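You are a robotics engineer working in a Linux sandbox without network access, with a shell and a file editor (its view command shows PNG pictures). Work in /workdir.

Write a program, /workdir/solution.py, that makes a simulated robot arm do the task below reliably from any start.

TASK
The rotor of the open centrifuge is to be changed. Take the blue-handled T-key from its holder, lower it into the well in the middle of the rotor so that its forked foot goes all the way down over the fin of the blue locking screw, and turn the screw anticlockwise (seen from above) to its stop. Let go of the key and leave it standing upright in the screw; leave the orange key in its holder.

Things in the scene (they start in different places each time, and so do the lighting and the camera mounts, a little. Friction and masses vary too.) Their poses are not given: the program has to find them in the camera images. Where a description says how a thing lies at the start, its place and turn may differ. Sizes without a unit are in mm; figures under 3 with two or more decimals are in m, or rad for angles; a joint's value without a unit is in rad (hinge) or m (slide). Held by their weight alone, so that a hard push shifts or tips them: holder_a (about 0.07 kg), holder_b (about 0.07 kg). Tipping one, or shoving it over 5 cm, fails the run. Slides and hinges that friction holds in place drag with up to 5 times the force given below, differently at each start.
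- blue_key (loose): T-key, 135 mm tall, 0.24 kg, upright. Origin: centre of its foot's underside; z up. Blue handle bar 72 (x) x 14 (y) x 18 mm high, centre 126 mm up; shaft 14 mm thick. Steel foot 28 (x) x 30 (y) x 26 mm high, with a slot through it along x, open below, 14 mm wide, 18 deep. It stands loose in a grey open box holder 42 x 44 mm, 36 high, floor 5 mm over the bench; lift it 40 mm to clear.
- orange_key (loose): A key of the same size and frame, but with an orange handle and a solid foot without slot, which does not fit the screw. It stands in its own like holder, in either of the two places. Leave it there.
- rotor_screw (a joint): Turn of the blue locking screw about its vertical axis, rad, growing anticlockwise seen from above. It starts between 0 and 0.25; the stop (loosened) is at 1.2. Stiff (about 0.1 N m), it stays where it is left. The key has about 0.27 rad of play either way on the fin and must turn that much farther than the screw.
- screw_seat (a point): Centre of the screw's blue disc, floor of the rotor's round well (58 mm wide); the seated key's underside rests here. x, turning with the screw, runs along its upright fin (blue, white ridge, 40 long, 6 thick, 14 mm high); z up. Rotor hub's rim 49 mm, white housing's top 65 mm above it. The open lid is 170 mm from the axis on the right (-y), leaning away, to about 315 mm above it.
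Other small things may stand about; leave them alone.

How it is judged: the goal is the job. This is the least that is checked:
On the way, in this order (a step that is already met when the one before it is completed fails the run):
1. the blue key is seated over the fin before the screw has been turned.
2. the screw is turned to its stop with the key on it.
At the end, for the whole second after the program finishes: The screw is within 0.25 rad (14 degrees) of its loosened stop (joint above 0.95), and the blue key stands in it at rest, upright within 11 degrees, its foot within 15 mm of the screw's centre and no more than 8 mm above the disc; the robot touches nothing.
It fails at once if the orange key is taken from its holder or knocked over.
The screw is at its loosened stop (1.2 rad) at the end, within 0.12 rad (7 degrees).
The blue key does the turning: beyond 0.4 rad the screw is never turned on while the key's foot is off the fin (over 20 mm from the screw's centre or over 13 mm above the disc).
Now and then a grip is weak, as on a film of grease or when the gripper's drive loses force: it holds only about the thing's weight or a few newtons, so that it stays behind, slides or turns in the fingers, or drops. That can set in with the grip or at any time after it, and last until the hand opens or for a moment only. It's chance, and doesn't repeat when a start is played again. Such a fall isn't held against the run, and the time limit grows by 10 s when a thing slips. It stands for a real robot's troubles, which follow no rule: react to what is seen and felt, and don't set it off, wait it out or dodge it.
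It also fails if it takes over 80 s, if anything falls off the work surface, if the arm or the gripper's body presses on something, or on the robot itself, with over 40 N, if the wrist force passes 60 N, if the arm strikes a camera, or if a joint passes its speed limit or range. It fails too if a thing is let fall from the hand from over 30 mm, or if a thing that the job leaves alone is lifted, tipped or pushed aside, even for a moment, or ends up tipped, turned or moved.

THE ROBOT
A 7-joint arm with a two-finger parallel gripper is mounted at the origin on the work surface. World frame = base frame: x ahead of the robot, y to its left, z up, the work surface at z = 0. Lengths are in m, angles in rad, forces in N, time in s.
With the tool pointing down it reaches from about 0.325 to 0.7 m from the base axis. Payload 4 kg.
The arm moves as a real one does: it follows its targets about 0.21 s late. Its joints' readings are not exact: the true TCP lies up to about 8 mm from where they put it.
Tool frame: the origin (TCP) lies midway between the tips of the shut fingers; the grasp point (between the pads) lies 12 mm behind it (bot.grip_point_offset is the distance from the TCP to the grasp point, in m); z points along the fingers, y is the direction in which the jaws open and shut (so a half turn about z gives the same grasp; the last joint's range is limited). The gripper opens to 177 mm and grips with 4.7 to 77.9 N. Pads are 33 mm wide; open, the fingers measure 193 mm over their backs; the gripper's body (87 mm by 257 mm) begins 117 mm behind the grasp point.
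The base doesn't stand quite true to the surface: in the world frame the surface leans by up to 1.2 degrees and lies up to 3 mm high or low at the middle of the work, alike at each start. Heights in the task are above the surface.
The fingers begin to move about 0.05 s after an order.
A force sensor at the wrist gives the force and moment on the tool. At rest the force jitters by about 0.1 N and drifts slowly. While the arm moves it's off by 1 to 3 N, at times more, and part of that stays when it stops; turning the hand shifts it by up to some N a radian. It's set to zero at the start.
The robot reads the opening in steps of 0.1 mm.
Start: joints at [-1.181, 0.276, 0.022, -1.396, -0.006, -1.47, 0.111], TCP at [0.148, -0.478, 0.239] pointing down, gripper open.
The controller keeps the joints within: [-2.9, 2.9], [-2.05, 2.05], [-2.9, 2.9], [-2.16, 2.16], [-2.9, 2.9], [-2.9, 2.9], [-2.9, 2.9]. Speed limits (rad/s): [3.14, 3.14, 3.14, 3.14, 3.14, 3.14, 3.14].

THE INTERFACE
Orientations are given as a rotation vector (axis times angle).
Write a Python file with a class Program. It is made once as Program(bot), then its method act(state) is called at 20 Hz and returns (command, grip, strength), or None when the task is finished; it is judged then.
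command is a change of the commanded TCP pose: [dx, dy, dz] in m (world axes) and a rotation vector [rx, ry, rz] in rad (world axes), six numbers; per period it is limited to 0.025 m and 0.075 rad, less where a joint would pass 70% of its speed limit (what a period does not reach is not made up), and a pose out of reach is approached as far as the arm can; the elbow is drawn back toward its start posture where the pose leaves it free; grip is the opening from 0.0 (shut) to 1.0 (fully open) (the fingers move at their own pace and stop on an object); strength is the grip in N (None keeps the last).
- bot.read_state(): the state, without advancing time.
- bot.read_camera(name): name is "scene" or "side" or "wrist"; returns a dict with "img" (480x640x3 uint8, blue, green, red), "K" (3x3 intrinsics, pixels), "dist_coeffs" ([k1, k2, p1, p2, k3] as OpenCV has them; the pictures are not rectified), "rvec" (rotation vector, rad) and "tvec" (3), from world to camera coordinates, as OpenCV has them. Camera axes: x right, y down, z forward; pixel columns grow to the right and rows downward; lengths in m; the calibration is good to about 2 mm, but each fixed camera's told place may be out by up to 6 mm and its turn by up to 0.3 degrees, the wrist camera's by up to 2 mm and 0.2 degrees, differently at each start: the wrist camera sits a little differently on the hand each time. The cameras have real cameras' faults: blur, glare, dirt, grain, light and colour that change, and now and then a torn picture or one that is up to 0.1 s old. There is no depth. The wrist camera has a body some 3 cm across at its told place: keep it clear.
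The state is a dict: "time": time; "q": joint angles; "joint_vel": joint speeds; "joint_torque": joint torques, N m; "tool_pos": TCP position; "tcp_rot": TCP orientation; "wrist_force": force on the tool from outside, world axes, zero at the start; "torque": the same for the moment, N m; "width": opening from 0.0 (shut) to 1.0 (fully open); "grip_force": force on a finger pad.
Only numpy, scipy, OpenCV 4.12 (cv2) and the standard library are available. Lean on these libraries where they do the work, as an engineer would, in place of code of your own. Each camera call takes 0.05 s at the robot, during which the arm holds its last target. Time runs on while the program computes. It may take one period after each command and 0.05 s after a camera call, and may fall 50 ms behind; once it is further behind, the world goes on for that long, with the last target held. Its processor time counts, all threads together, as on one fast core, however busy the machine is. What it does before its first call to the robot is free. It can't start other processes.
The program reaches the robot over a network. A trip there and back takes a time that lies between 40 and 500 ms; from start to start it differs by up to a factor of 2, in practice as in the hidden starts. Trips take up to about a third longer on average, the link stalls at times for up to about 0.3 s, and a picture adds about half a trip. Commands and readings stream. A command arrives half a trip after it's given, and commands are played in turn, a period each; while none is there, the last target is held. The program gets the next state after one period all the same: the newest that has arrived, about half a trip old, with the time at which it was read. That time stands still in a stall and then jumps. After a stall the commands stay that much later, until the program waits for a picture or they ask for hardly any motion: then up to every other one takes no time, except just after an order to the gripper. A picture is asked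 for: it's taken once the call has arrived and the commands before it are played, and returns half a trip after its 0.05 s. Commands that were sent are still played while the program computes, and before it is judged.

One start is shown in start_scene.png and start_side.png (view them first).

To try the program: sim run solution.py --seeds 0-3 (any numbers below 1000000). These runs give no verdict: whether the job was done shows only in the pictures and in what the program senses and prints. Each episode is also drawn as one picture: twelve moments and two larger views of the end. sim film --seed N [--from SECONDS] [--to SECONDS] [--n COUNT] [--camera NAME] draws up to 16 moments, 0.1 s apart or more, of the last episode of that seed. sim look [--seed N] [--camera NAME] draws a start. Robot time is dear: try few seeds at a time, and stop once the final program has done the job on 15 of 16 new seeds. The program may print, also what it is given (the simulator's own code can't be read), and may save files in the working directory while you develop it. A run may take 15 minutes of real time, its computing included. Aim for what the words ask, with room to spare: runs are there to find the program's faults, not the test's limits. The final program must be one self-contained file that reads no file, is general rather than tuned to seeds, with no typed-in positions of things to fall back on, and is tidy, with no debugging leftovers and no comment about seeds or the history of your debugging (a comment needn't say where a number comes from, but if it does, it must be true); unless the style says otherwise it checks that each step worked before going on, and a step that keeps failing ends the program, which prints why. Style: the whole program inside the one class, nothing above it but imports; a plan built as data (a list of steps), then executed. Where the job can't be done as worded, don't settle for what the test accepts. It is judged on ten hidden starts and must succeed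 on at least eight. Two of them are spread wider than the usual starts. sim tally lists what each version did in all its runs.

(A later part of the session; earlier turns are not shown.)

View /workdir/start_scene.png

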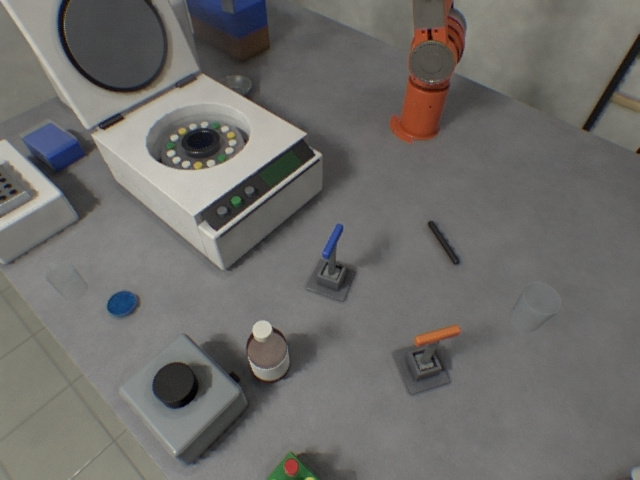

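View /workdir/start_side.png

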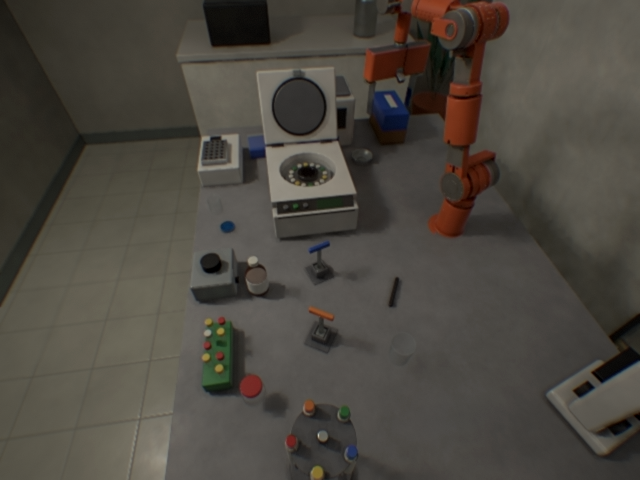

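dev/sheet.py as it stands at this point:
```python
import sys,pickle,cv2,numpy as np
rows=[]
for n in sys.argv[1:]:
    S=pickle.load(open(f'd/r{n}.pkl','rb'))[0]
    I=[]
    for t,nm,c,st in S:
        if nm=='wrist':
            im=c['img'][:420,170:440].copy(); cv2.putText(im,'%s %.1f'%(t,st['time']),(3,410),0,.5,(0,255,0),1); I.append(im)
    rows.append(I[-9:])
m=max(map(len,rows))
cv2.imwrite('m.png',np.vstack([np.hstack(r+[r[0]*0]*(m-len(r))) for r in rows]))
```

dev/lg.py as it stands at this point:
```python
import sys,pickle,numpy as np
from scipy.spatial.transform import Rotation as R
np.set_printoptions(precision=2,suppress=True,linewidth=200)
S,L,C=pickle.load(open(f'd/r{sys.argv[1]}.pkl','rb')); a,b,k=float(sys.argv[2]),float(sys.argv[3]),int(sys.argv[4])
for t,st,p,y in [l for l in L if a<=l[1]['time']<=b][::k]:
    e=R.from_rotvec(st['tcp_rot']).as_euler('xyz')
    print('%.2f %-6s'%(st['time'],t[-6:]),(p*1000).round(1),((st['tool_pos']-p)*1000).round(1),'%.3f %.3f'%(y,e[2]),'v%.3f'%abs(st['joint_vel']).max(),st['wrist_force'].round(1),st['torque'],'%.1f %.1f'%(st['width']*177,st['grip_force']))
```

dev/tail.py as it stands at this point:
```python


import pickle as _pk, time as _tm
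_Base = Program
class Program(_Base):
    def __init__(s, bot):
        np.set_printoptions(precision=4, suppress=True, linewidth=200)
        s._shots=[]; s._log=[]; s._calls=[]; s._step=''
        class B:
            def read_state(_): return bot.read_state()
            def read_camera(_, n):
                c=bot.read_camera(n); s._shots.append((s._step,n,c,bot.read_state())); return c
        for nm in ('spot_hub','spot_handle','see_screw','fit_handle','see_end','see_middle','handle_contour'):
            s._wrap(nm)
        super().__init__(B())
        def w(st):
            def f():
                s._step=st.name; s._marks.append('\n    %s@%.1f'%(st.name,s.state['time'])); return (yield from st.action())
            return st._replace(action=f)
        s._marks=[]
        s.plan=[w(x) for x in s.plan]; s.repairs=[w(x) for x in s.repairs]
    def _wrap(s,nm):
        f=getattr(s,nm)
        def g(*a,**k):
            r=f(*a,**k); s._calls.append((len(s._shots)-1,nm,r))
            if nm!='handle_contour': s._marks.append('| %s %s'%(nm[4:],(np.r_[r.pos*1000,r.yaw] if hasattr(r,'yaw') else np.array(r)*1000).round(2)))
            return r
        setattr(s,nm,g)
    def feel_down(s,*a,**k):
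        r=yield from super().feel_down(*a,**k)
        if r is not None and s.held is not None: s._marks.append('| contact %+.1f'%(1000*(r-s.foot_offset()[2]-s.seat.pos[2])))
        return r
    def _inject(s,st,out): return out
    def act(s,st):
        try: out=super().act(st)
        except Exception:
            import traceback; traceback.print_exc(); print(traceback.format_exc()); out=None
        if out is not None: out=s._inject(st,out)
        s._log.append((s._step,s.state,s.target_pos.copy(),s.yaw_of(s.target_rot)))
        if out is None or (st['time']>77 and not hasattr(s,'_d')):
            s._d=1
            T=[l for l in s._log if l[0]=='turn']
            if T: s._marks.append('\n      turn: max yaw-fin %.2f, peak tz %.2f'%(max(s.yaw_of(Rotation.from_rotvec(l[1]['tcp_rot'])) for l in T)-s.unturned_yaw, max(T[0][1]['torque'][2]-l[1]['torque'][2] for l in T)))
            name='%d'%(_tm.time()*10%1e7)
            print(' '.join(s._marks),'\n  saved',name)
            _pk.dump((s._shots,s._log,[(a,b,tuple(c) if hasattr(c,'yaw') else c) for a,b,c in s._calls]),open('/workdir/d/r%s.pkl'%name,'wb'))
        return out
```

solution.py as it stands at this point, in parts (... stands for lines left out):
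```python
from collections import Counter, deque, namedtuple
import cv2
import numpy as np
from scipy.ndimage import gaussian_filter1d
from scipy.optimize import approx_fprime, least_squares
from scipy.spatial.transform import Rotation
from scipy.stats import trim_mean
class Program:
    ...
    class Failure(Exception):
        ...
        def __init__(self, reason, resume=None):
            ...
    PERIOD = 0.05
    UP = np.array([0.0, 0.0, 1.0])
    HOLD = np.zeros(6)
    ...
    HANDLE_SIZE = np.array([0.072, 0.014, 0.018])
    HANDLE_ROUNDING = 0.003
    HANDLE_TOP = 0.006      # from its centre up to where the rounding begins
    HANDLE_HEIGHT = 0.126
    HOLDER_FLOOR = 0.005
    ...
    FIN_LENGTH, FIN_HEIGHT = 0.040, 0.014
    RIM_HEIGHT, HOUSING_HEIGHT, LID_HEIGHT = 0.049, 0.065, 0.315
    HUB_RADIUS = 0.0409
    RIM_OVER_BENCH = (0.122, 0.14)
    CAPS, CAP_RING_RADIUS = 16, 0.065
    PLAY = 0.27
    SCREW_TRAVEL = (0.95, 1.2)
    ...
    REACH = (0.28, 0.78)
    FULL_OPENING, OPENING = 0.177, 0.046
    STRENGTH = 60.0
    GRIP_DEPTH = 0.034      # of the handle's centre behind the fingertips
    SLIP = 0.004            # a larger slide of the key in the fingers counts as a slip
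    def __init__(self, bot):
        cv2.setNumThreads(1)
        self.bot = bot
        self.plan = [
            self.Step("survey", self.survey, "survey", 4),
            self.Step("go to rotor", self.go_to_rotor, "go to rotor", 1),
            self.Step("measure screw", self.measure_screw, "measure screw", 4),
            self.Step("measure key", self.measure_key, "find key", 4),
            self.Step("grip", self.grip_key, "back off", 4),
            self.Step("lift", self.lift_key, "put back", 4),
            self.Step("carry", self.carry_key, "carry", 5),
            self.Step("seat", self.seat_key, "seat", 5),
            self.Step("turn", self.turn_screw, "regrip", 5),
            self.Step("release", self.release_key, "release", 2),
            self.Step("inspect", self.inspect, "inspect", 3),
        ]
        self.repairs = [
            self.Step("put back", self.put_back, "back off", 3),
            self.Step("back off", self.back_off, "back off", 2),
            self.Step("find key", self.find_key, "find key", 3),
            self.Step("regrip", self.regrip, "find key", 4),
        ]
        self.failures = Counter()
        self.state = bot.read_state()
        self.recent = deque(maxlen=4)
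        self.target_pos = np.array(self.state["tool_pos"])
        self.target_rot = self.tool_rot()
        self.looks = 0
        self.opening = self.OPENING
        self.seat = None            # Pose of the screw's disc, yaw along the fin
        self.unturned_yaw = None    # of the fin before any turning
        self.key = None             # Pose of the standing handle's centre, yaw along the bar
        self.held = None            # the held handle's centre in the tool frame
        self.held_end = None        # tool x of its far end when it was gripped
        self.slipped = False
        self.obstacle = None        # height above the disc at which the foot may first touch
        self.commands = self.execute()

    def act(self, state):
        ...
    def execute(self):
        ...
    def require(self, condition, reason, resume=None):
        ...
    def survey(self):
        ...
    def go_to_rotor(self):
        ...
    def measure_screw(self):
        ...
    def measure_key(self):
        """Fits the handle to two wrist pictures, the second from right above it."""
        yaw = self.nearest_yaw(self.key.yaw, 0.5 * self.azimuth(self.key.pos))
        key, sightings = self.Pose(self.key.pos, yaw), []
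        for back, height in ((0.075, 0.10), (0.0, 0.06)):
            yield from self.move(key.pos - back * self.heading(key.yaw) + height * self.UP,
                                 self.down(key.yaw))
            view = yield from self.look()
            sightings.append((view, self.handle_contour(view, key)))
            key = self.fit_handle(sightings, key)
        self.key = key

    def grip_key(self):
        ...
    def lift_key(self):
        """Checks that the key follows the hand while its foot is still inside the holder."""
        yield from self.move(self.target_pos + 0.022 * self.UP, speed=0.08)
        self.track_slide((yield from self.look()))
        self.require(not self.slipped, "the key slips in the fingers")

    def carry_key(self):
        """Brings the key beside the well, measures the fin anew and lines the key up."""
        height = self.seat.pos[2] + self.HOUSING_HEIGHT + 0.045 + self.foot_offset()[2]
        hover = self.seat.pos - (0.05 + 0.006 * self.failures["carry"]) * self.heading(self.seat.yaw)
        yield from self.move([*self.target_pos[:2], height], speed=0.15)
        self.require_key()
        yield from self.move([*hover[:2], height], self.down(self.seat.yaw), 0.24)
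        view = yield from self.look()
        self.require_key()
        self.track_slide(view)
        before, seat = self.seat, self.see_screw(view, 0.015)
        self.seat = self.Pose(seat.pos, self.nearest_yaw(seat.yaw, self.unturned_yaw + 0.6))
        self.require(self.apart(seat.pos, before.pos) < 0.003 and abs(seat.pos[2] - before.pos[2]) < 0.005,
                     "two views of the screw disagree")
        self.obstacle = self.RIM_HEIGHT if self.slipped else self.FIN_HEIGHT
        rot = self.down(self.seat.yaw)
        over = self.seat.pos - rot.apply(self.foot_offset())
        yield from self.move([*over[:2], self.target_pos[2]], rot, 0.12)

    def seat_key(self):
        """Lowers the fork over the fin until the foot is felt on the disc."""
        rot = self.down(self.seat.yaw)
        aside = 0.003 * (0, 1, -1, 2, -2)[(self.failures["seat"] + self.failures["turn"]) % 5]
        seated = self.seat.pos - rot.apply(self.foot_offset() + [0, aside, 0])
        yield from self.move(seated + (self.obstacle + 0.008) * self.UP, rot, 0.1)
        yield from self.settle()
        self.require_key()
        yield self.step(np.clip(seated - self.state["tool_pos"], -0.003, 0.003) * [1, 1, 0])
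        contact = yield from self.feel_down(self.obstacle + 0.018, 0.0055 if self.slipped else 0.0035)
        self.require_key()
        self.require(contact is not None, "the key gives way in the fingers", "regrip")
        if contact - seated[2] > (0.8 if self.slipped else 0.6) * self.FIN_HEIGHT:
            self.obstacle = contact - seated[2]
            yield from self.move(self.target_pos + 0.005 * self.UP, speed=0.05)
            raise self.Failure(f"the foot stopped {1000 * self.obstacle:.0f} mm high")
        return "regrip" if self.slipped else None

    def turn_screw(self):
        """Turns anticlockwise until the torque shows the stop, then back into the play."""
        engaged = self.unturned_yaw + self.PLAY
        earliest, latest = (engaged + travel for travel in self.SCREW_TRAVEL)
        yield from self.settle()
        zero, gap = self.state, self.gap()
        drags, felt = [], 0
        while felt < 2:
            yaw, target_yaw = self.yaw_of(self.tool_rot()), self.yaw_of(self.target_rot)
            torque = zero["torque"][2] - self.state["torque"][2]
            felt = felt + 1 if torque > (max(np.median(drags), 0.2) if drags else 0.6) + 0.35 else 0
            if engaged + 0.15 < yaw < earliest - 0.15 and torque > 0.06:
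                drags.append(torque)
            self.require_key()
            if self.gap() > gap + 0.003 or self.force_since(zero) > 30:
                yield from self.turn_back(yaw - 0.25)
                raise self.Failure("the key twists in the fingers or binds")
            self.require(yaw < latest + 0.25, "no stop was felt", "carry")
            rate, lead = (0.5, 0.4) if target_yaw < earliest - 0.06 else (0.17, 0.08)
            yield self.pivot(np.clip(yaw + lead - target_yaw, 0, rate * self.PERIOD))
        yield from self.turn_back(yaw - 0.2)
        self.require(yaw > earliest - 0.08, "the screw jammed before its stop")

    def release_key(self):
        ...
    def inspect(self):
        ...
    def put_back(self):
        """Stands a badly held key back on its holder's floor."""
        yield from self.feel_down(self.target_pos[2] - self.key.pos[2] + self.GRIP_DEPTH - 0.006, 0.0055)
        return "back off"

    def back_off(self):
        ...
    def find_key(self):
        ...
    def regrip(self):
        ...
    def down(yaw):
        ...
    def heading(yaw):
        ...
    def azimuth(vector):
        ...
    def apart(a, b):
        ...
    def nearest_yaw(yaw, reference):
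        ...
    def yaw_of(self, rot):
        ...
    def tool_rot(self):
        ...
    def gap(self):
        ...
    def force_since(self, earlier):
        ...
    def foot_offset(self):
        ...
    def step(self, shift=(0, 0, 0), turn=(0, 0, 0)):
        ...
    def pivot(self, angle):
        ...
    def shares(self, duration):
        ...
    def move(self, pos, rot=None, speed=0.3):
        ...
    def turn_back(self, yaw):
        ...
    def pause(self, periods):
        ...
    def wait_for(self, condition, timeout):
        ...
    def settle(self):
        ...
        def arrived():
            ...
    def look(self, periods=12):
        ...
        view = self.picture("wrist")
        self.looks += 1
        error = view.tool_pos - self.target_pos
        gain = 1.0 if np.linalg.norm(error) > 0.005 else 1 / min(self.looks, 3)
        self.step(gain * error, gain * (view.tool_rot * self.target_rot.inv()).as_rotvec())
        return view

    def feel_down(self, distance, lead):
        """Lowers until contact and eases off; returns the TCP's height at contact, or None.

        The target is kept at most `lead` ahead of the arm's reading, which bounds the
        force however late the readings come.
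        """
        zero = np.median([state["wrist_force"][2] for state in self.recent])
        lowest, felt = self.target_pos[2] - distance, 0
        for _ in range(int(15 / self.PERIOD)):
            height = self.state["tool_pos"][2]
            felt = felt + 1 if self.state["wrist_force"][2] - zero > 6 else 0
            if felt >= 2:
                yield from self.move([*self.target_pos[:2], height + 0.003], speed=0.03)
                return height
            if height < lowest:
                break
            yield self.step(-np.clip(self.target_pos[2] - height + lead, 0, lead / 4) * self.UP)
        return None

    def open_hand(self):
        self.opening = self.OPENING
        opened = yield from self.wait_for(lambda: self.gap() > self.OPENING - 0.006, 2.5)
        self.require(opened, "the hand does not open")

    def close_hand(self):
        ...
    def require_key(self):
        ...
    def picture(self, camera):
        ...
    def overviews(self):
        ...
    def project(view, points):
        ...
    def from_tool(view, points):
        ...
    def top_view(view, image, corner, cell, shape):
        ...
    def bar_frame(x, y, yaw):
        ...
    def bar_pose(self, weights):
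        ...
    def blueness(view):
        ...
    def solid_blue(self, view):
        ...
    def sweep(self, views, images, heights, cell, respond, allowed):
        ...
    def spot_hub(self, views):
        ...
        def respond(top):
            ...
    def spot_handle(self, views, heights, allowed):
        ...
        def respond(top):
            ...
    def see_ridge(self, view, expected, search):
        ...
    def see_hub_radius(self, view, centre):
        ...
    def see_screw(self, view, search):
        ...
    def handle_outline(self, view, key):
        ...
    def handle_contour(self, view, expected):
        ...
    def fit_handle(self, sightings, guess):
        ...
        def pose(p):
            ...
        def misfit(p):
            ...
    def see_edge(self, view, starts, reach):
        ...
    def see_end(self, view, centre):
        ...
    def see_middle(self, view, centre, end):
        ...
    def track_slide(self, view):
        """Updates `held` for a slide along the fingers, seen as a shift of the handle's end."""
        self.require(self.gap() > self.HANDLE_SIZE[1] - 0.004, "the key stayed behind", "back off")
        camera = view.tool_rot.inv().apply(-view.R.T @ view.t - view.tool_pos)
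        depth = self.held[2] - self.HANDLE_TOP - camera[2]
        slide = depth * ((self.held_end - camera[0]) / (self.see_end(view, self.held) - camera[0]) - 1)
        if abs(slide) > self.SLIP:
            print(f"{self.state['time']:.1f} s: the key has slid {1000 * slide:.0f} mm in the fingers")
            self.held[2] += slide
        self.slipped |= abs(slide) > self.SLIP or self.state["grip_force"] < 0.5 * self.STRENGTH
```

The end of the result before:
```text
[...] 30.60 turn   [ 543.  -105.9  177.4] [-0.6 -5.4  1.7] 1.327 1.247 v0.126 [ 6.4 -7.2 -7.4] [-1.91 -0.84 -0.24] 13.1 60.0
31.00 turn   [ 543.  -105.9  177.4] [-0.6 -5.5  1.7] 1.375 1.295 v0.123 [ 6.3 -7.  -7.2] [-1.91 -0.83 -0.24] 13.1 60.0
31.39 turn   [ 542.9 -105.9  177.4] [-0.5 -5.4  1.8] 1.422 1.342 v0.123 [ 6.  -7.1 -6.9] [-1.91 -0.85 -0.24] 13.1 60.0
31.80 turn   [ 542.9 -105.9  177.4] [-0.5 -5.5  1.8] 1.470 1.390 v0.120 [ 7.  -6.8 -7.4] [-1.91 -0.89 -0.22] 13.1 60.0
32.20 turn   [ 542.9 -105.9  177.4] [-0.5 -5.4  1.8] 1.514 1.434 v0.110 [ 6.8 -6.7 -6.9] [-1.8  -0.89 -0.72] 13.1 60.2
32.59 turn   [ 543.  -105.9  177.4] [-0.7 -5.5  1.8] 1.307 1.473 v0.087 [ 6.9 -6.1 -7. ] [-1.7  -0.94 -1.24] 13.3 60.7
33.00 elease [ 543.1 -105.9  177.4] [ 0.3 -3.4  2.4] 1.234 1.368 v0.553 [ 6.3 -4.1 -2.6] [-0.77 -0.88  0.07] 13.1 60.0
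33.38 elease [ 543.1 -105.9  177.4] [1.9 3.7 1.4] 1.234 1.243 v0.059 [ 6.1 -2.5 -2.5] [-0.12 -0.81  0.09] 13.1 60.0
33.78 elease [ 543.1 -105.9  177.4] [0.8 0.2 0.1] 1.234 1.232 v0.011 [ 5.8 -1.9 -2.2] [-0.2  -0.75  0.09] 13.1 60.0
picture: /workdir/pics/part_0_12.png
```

```bash
cd /workdir; python3 - <<'E'
s=open('solution.py').read()
def rep(a,b,n=1):
    global s
    assert s.count(a)==n,(a,s.count(a)); s=s.replace(a,b)
def between(a,b,new):
    global s
    i=s.index(a); j=s.index(b,i); s=s[:i]+new+s[j:]
rep("        self.obstacle = self.RIM_HEIGHT if self.slipped else self.FIN_HEIGHT\n","")
rep("        self.obstacle = None        # height above the disc at which the foot may first touch\n","")
between("    def seat_key","    def turn_screw",'''    def seat_key(self):
        """Lowers the fork over the fin, by feel from the rim on, until the foot is on the disc."""
        rot = self.down(self.seat.yaw)
        aside = 0.003 * (0, 1, -1, 2, -2)[(self.failures["seat"] + self.failures["turn"]) % 5]
        seated = self.seat.pos - rot.apply(self.foot_offset() + [0, aside, 0])
        yield from self.move(seated + (self.RIM_HEIGHT + 0.008) * self.UP, rot, 0.1)
        yield from self.settle()
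        self.require_key()
        yield self.step(np.clip(seated - self.state["tool_pos"], -0.003, 0.003) * [1, 1, 0])
        touched, height = yield from self.feel_down(seated[2] - 0.01, seated[2] + self.FIN_HEIGHT + 0.004)
        self.require_key()
        self.track_slide(self.picture("wrist"))
        self.require(touched or self.slipped, "the foot was not felt to touch down")
        short = height - self.foot_offset()[2] - self.seat.pos[2]
        self.require(short < (0.8 if self.slipped else 0.6) * self.FIN_HEIGHT,
                     f"the foot stopped {1000 * short:.0f} mm above the disc")
        return "regrip" if self.slipped else None

''')
between("        yield from self.feel_down(self.target_pos[2] - self.key",'        return "back off"','''        gripped = self.key.pos[2] - self.GRIP_DEPTH
        yield from self.feel_down(gripped + 0.003, gripped + 0.01)
''')
between("    def feel_down","    def open_hand",'''    def feel_down(self, lowest, gently_below):
        """Lowers the TCP until contact or `lowest`; returns whether it touched, and its height.

        The target is kept only a few mm ahead of the arm's reading, which bounds the
        force however late the readings come.
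        """
        zero, felt = np.median([state["wrist_force"][2] for state in self.recent]), 0
        for _ in range(int(18 / self.PERIOD)):
            height = self.state["tool_pos"][2]
            felt = felt + 1 if self.state["wrist_force"][2] - zero > 6 else 0
            if felt >= 2 or height < lowest:
                break
            lead = 0.0035 if height < gently_below else 0.006
            yield self.step(-np.clip(self.target_pos[2] - height + lead, 0, lead / 4) * self.UP)
        yield from self.move([*self.target_pos[:2], height + 0.003], speed=0.03)
        return felt >= 2, height

''')
rep('''        self.require(self.gap() > self.HANDLE_SIZE[1] - 0.004, "the key stayed behind", "back off")
''','')
rep('''        self.track_slide((yield from self.look()))
''','''        view = yield from self.look()
        self.require_key()
        self.track_slide(view)
''')
open('solution.py','w').write(s)
s=open('dev/tail.py').read()
s=s.replace("r is not None and s.held","r[0] and s.held").replace("1000*(r-s.foot","1000*(r[1]-s.foot")
open('dev/tail.py','w').write(s)
E
cat > dev/inj.py <<'E'
    def _inject(s,st,out):
        c,g,f=out
        n=s.__dict__.setdefault('_n',Counter()); n[s._step]+=1
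        if MODE=='moment' and s._step=='seat' and n['seat'] in (8,9): g=0.0145/0.177
        if MODE=='well' and s._step=='seat' and 35<n['seat']<48: g=0.02/0.177
        if MODE=='carry' and s._step=='carry' and 52<n['carry']<62: g=0.02/0.177
        return c,g,f
E
for p in moment:14 well:15 carry:16; do m=${p%:*}; (cat solution.py dev/tail.py dev/inj.py; echo "MODE='$m'") > dev/run_$m.py; echo "=== $m"; sim run dev/run_$m.py --seeds ${p#*:}; done
```

```text
=== moment
seed 14: ran (39.11 s, 0.35 s of it while the program computed)
  peaks (forces smoothed over 0.04 s; joint_speed as a share of its limit): {'wrist_N': 17.57, 'joint_speed': 0.37}
  printed:
    5.5 s, measure screw: the fin is not seen whole
    6.7 s, measure screw: the fin is not seen whole
    16.3 s: the key has slid 5 mm in the fingers
    16.3 s, lift: the key slips in the fingers
    31.5 s, carry: the fin is not seen whole
    33.0 s, carry: the fin is not seen whole
    34.5 s, carry: the fin is not seen whole
    36.1 s, carry: the fin is not seen whole
    37.6 s, carry: the fin is not seen whole
    Giving up: step 'carry' keeps failing.
    
        survey@0.0 | _hub [616. -56. 128.] | _handle [419.92 325.37 137.     2.82] 
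        go to rotor@0.7 
        measure screw@3.4 
        measure screw@5.5 
        measure screw@6.7 | screw [611.68 -51.56  96.34  -2.8 ] 
        measure key@8.0 | handle [412.47 327.29 121.43  -0.34] | handle [412.82 327.55 131.57  -0.34] 
        grip@12.2 | end -37.25 | middle 0.4 
        lift@14.9 | end -34.05 
        put back@16.3 | contact -91.6 
        back off@18.9 
        measure key@20.1 | handle [413.04 325.56 124.89  -0.34] | handle [413.34 325.96 133.47  -0.35] 
        grip@23.0 | end -36.51 | middle 0.4 
        lift@25.6 | end -36.51 
        carry@27.1 | end -36.31 
        carry@31.5 | end -36.31 
        carry@33.0 | end -36.31 
        carry@34.5 | end -36.51 
        carry@36.1 | end -36.31 
      saved 2203120
seed 14 drawn, picture: /workdir/pics/film_20_14.png
1 run
=== well
seed 15: ran (38.07 s, 0.57 s of it while the program computed)
  peaks (forces smoothed over 0.04 s; joint_speed as a share of its limit): {'wrist_N': 26.93, 'joint_speed': 0.35}
  printed:
    22.3 s, seat: the key has left the hand
    Done: the screw is at its stop and the key stands in it.
    
        survey@0.0 | _hub [ 504. -192.  128.] | _handle [518.47 248.79 125.     2.92] 
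        go to rotor@0.5 
        measure screw@3.2 | screw [ 510.6  -180.29   88.76    3.07] 
        measure key@4.9 | handle [520.73 257.4  125.07  -0.23] | handle [520.57 257.51 130.62  -0.23] 
        grip@9.1 | end -37.7 | middle -1.7 
        lift@12.0 | end -37.7 
        carry@13.4 | end -37.9 | screw [ 510.6  -179.89   93.07    3.07] 
        seat@18.4 | contact +34.3 
        find key@22.3 | _handle [ 498.73 -195.5   200.      2.99] 
        regrip@25.0 
        turn@28.6 
        release@34.2 
        inspect@35.8 | end -38.07 | middle 0.09 
          turn: max yaw-fin 1.44, peak tz 1.39 
      saved 2203702
seed 15 drawn, picture: /workdir/pics/film_21_15.png
1 run
=== carry
seed 16: stopped at 27.39 s: the force at the wrist passed 60 N (27.39 s, 0.53 s of it while the program computed)
  peaks (forces smoothed over 0.04 s; joint_speed as a share of its limit): {'wrist_N': 60.36, 'joint_speed': 0.39}
  printed:
    20.0 s, carry: the key has left the hand
seed 16 drawn, picture: /workdir/pics/film_22_16.png
1 run
```

```bash
cd /workdir; python3 dev/sheet.py 2203120; python3 dev/lg.py 2203120 14 17 2; python3 dev/lg.py 2203702 19.5 23 2
```

View /workdir/m.png

View /workdir/pics/film_22_16.png

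```text
14.00 grip   [412.8 327.5  97.6] [-0.2 -0.5 -0.1] -0.344 -0.345 v0.026 [0.5 0.1 0. ] [ 0.    0.   -0.01] 46.0 0.0
14.10 grip   [412.8 327.5  97.6] [-0.4 -0.8 -0.3] -0.344 -0.345 v0.026 [ 0.6  0.2 -0.3] [ 0.   -0.   -0.01] 43.7 0.0
14.20 grip   [412.8 327.5  97.6] [-0.6 -0.9 -0.5] -0.344 -0.345 v0.024 [ 0.4  0.2 -0.3] [ 0.   -0.01 -0.  ] 27.5 0.0
14.29 grip   [412.8 327.5  97.6] [-0.2 -0.4 -0.8] -0.344 -0.345 v0.024 [ 0.7  0.2 -1.9] [ 0.04 -0.02 -0.01] 13.1 60.0
14.39 grip   [412.8 327.5  97.6] [-0.2 -0.4 -0.8] -0.344 -0.345 v0.023 [ 0.6  0.2 -1.5] [-0.02  0.01 -0.01] 13.1 60.0
14.86 lift   [412.9 327.5  98.2] [ 0.2 -0.  -0.6] -0.344 -0.345 v0.013 [ 0.4  0.  -2.3] [ 0.    0.   -0.01] 13.1 60.0
14.96 lift   [412.9 327.5 102.3] [ 0.1 -0.1 -4.7] -0.344 -0.345 v0.005 [ 0.2 -0.1 -2.2] [ 0.  0. -0.] 13.1 60.0
15.07 lift   [412.9 327.5 108.6] [  0.1  -0.1 -10.9] -0.344 -0.345 v0.002 [ 0.4 -0.1 -2.2] [ 0.    0.01 -0.  ] 13.3 22.1
15.14 lift   [412.9 327.5 114.8] [  0.2  -0.1 -17. ] -0.344 -0.345 v0.007 [ 0.6 -0.2 -1.4] [ 0.01  0.02 -0.01] 13.5 15.1
15.27 lift   [412.9 327.5 119. ] [  0.1  -0.2 -20.6] -0.344 -0.345 v0.034 [ 0.5  0.1 -1.7] [ 0.03 -0.01 -0.02] 13.5 14.8
15.37 lift   [412.9 327.5 119.6] [  0.1  -0.1 -19.8] -0.344 -0.345 v0.083 [ 0.5  0.3 -2.1] [ 0.06 -0.04 -0.01] 13.5 14.8
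15.47 lift   [412.9 327.5 119.6] [ -0.4  -0.5 -15.4] -0.344 -0.345 v0.137 [ 0.  -0.3 -2.5] [-0.01  0.02 -0.01] 13.1 60.0
15.56 lift   [412.9 327.5 119.6] [ -0.2  -0.4 -10.4] -0.344 -0.345 v0.127 [ 0.8 -0.5 -2. ] [ 0.   -0.   -0.01] 13.1 60.0
15.67 lift   [412.9 327.5 119.6] [ 0.1 -0.2 -4.7] -0.344 -0.345 v0.081 [ 0.1  0.1 -1.6] [ 0. -0. -0.] 13.1 60.0
15.77 lift   [412.9 327.5 119.6] [ 0.1 -0.1 -1.9] -0.344 -0.345 v0.038 [ 0.3  0.2 -2. ] [ 0.    0.   -0.01] 13.1 60.0
15.87 lift   [412.9 327.5 119.6] [ 0.  -0.2 -0.8] -0.344 -0.345 v0.017 [-0.1  0.3 -2.2] [-0. -0.  0.] 13.1 60.0
16.32 t back [412.9 327.5 118.2] [ 0.1 -0.1  1.7] -0.345 -0.345 v0.009 [ 0.3  0.2 -2.4] [ 0.    0.01 -0.01] 13.1 60.0
16.42 t back [412.9 327.5 115.2] [ 0.1 -0.1  4.7] -0.345 -0.345 v0.004 [ 0.4  0.1 -2.4] [-0.01  0.01 -0.01] 13.1 60.0
16.53 t back [412.9 327.5 113.9] [ 0.1 -0.1  6. ] -0.345 -0.345 v0.002 [ 0.2  0.  -2.4] [ 0.01  0.01 -0.  ] 13.1 60.0
16.62 t back [412.9 327.5 113.9] [ 0.1 -0.1  6. ] -0.345 -0.345 v0.003 [ 0.2  0.1 -2.3] [0. 0. 0.] 13.1 60.0
16.74 t back [412.9 327.5 113.9] [ 0.1 -0.1  6. ] -0.345 -0.345 v0.010 [ 0.3  0.  -2.2] [-0.01  0.02 -0.01] 13.1 60.0
16.82 t back [412.9 327.5 113.9] [0.3 0.1 6. ] -0.345 -0.345 v0.052 [ 0.1 -0.  -1.7] [-0.01  0.02 -0.01] 13.1 60.0
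16.93 t back [412.9 327.5 112. ] [0.5 0.3 6. ] -0.345 -0.345 v0.038 [ 0.7 -0.  -1.9] [ 0.01  0.01 -0.01] 13.1 60.0
19.52 seat   [ 510.8 -181.6  242.1] [-0.2 -0.6  0.6] -0.076 -0.078 v0.022 [-1.6  0.  -2.7] [ 0.04 -0.05  0.02] 13.1 60.0
19.62 seat   [ 510.8 -181.6  242.1] [-0.1 -0.7  0. ] -0.076 -0.078 v0.021 [-1.9 -0.2 -2.4] [ 0.03 -0.06  0.02] 13.1 60.0
19.72 seat   [ 510.8 -181.6  242.1] [-0.1 -0.7 -0.4] -0.076 -0.078 v0.021 [-1.8 -0.1 -2.4] [ 0.03 -0.06  0.02] 13.1 60.0
19.82 seat   [ 510.9 -180.9  240.6] [-0.3 -1.4  0.8] -0.076 -0.078 v0.021 [-1.8 -0.2 -2.4] [ 0.03 -0.06  0.02] 13.1 60.0
19.91 seat   [ 510.9 -180.9  237.6] [-0.3 -1.4  3.6] -0.076 -0.078 v0.021 [-1.8 -0.1 -2.5] [ 0.02 -0.05  0.02] 13.1 60.0
20.02 seat   [ 510.9 -180.9  235. ] [-0.3 -1.4  6. ] -0.076 -0.078 v0.018 [-1.6 -0.2 -2.4] [ 0.01 -0.05  0.01] 13.1 60.0
20.12 seat   [ 510.9 -180.9  234.4] [-0.2 -1.1  6. ] -0.076 -0.078 v0.034 [-1.8 -0.2 -2.6] [ 0.03 -0.05  0.02] 13.1 60.0
20.23 seat   [ 510.9 -180.9  232.9] [-0.2 -0.8  6. ] -0.076 -0.078 v0.059 [-1.7 -0.2 -2.5] [ 0.03 -0.06  0.02] 13.1 60.0
20.32 seat   [ 510.9 -180.9  231. ] [-0.2 -0.7  6. ] -0.076 -0.078 v0.054 [-1.5  0.2 -2.5] [ 0.03 -0.05  0.02] 13.1 60.0
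20.42 seat   [ 510.9 -180.9  230.3] [ 0.1 -1.   6. ] -0.076 -0.078 v0.036 [-1.4 -0.3  0.4] [ 0.02 -0.05  0.01] 18.9 0.0
20.52 seat   [ 510.9 -180.9  229. ] [ 0.1 -0.9  6. ] -0.076 -0.078 v0.043 [-1.5 -0.2  0.7] [ 0.03 -0.06  0.01] 19.9 0.0
20.62 seat   [ 510.9 -180.9  227.3] [-0.  -0.8  6. ] -0.076 -0.078 v0.042 [-1.8 -0.5  0.6] [ 0.03 -0.07  0.02] 20.0 0.0
20.72 seat   [ 510.9 -180.9  225.9] [-0.1 -0.8  6. ] -0.076 -0.078 v0.032 [-2.  -0.5  0.7] [ 0.03 -0.07  0.01] 20.0 0.0
20.82 seat   [ 510.9 -180.9  224.6] [-0.1 -0.7  6. ] -0.076 -0.078 v0.034 [-1.4 -0.3  0.5] [ 0.03 -0.06  0.02] 20.0 0.0
20.93 seat   [ 510.9 -180.9  223.2] [-0.1 -0.7  6. ] -0.076 -0.078 v0.039 [-2.1 -0.6  0.6] [ 0.04 -0.08  0.01] 19.7 0.0
21.02 seat   [ 510.9 -180.9  221.8] [-0.2 -0.7  6. ] -0.076 -0.078 v0.037 [-2.  -0.1  0.1] [ 0.03 -0.06  0.02] 6.5 0.0
21.12 seat   [ 510.9 -180.9  220.5] [-0.2 -0.7  6. ] -0.076 -0.078 v0.033 [-2.  -0.5  0.1] [ 0.03 -0.06  0.01] 0.8 0.0
21.23 seat   [ 510.9 -180.9  219.2] [-0.2 -0.7  6. ] -0.076 -0.078 v0.034 [-1.5 -0.3  0.1] [ 0.02 -0.05  0.01] 0.5 0.0
21.31 seat   [ 510.9 -180.9  218.2] [-0.2 -0.7  6. ] -0.076 -0.078 v0.035 [-1.7 -0.5  0.7] [ 0.03 -0.06  0.01] 0.5 0.0
21.42 seat   [ 510.9 -180.9  216.8] [-0.2 -0.7  6. ] -0.076 -0.078 v0.034 [-1.5 -0.4  0.3] [ 0.03 -0.06  0.01] 0.5 0.0
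21.52 seat   [ 510.9 -180.9  215.6] [-0.2 -0.7  6. ] -0.076 -0.078 v0.033 [-1.8  0.   0.4] [ 0.02 -0.06  0.01] 0.5 0.0
21.62 seat   [ 510.9 -180.9  214.4] [-0.1 -0.7  6. ] -0.076 -0.078 v0.034 [-1.6 -0.3  0.7] [ 0.03 -0.06  0.02] 0.5 0.0
21.72 seat   [ 510.9 -180.9  213.5] [-0.4 -0.8  6. ] -0.076 -0.078 v0.021 [-3.1  0.   5.4] [0.16 0.29 0.02] 0.5 2.4
21.82 seat   [ 510.9 -180.9  214.4] [-0.2 -1.3  4.9] -0.076 -0.078 v0.016 [-4.1  1.1 13.1] [0.31 0.65 0.01] 0.5 6.4
21.88 seat   [ 510.9 -180.9  216.6] [-0.1 -1.6  2.6] -0.076 -0.078 v0.018 [-4.7  1.4 16.8] [0.39 0.81 0.03] 0.5 8.3
22.02 seat   [ 510.9 -180.9  219.2] [ 0.3 -2.2 -0.2] -0.076 -0.078 v0.012 [-5.8  1.9 25.8] [0.57 1.15 0.01] 0.5 12.6
22.12 seat   [ 510.9 -180.9  221.4] [ 0.4 -2.5 -2.4] -0.076 -0.079 v0.007 [-5.7  1.9 26.7] [0.63 1.16 0.01] 0.5 13.1
22.22 seat   [ 510.9 -180.9  222.4] [ 0.5 -2.5 -3.3] -0.076 -0.079 v0.009 [-5.9  1.9 26.9] [0.63 1.17 0.  ] 0.5 13.2
22.32 nd key [ 510.9 -180.9  222.4] [ 0.6 -2.2 -3.2] -0.076 -0.079 v0.038 [-4.8  1.4 22.9] [0.48 1.02 0.01] 0.5 11.1
22.42 nd key [ 510.9 -180.9  222.4] [-0.2 -1.6 -3.1] -0.076 -0.079 v0.039 [-3.5  0.7 12.6] [0.36 0.61 0.01] 0.5 6.1
22.52 nd key [ 510.9 -180.9  222.4] [-0.8 -1.2 -3. ] -0.076 -0.079 v0.021 [-2.5 -0.3  4.9] [0.04 0.23 0.02] 2.7 2.0
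22.62 nd key [ 510.9 -180.9  222.4] [-1.2 -1.3 -2.7] -0.076 -0.078 v0.021 [-1.9 -0.4  0.5] [ 0.01 -0.07  0.02] 18.9 0.0
22.72 nd key [ 510.9 -180.9  222.4] [-1.  -1.1 -2. ] -0.076 -0.078 v0.021 [-2.  -0.4  0.2] [ 0.01 -0.08  0.02] 36.7 0.0
22.82 nd key [ 510.9 -180.9  230.1] [-0.5 -0.6 -9.1] -0.076 -0.077 v0.014 [-1.7  0.1  0.5] [ 0.03 -0.08  0.03] 44.9 0.0
22.93 nd key [ 510.9 -180.9  249.6] [ -0.4  -0.6 -28.3] -0.076 -0.077 v0.007 [-1.9 -0.3  0.7] [ 0.03 -0.07  0.02] 45.8 0.0
```

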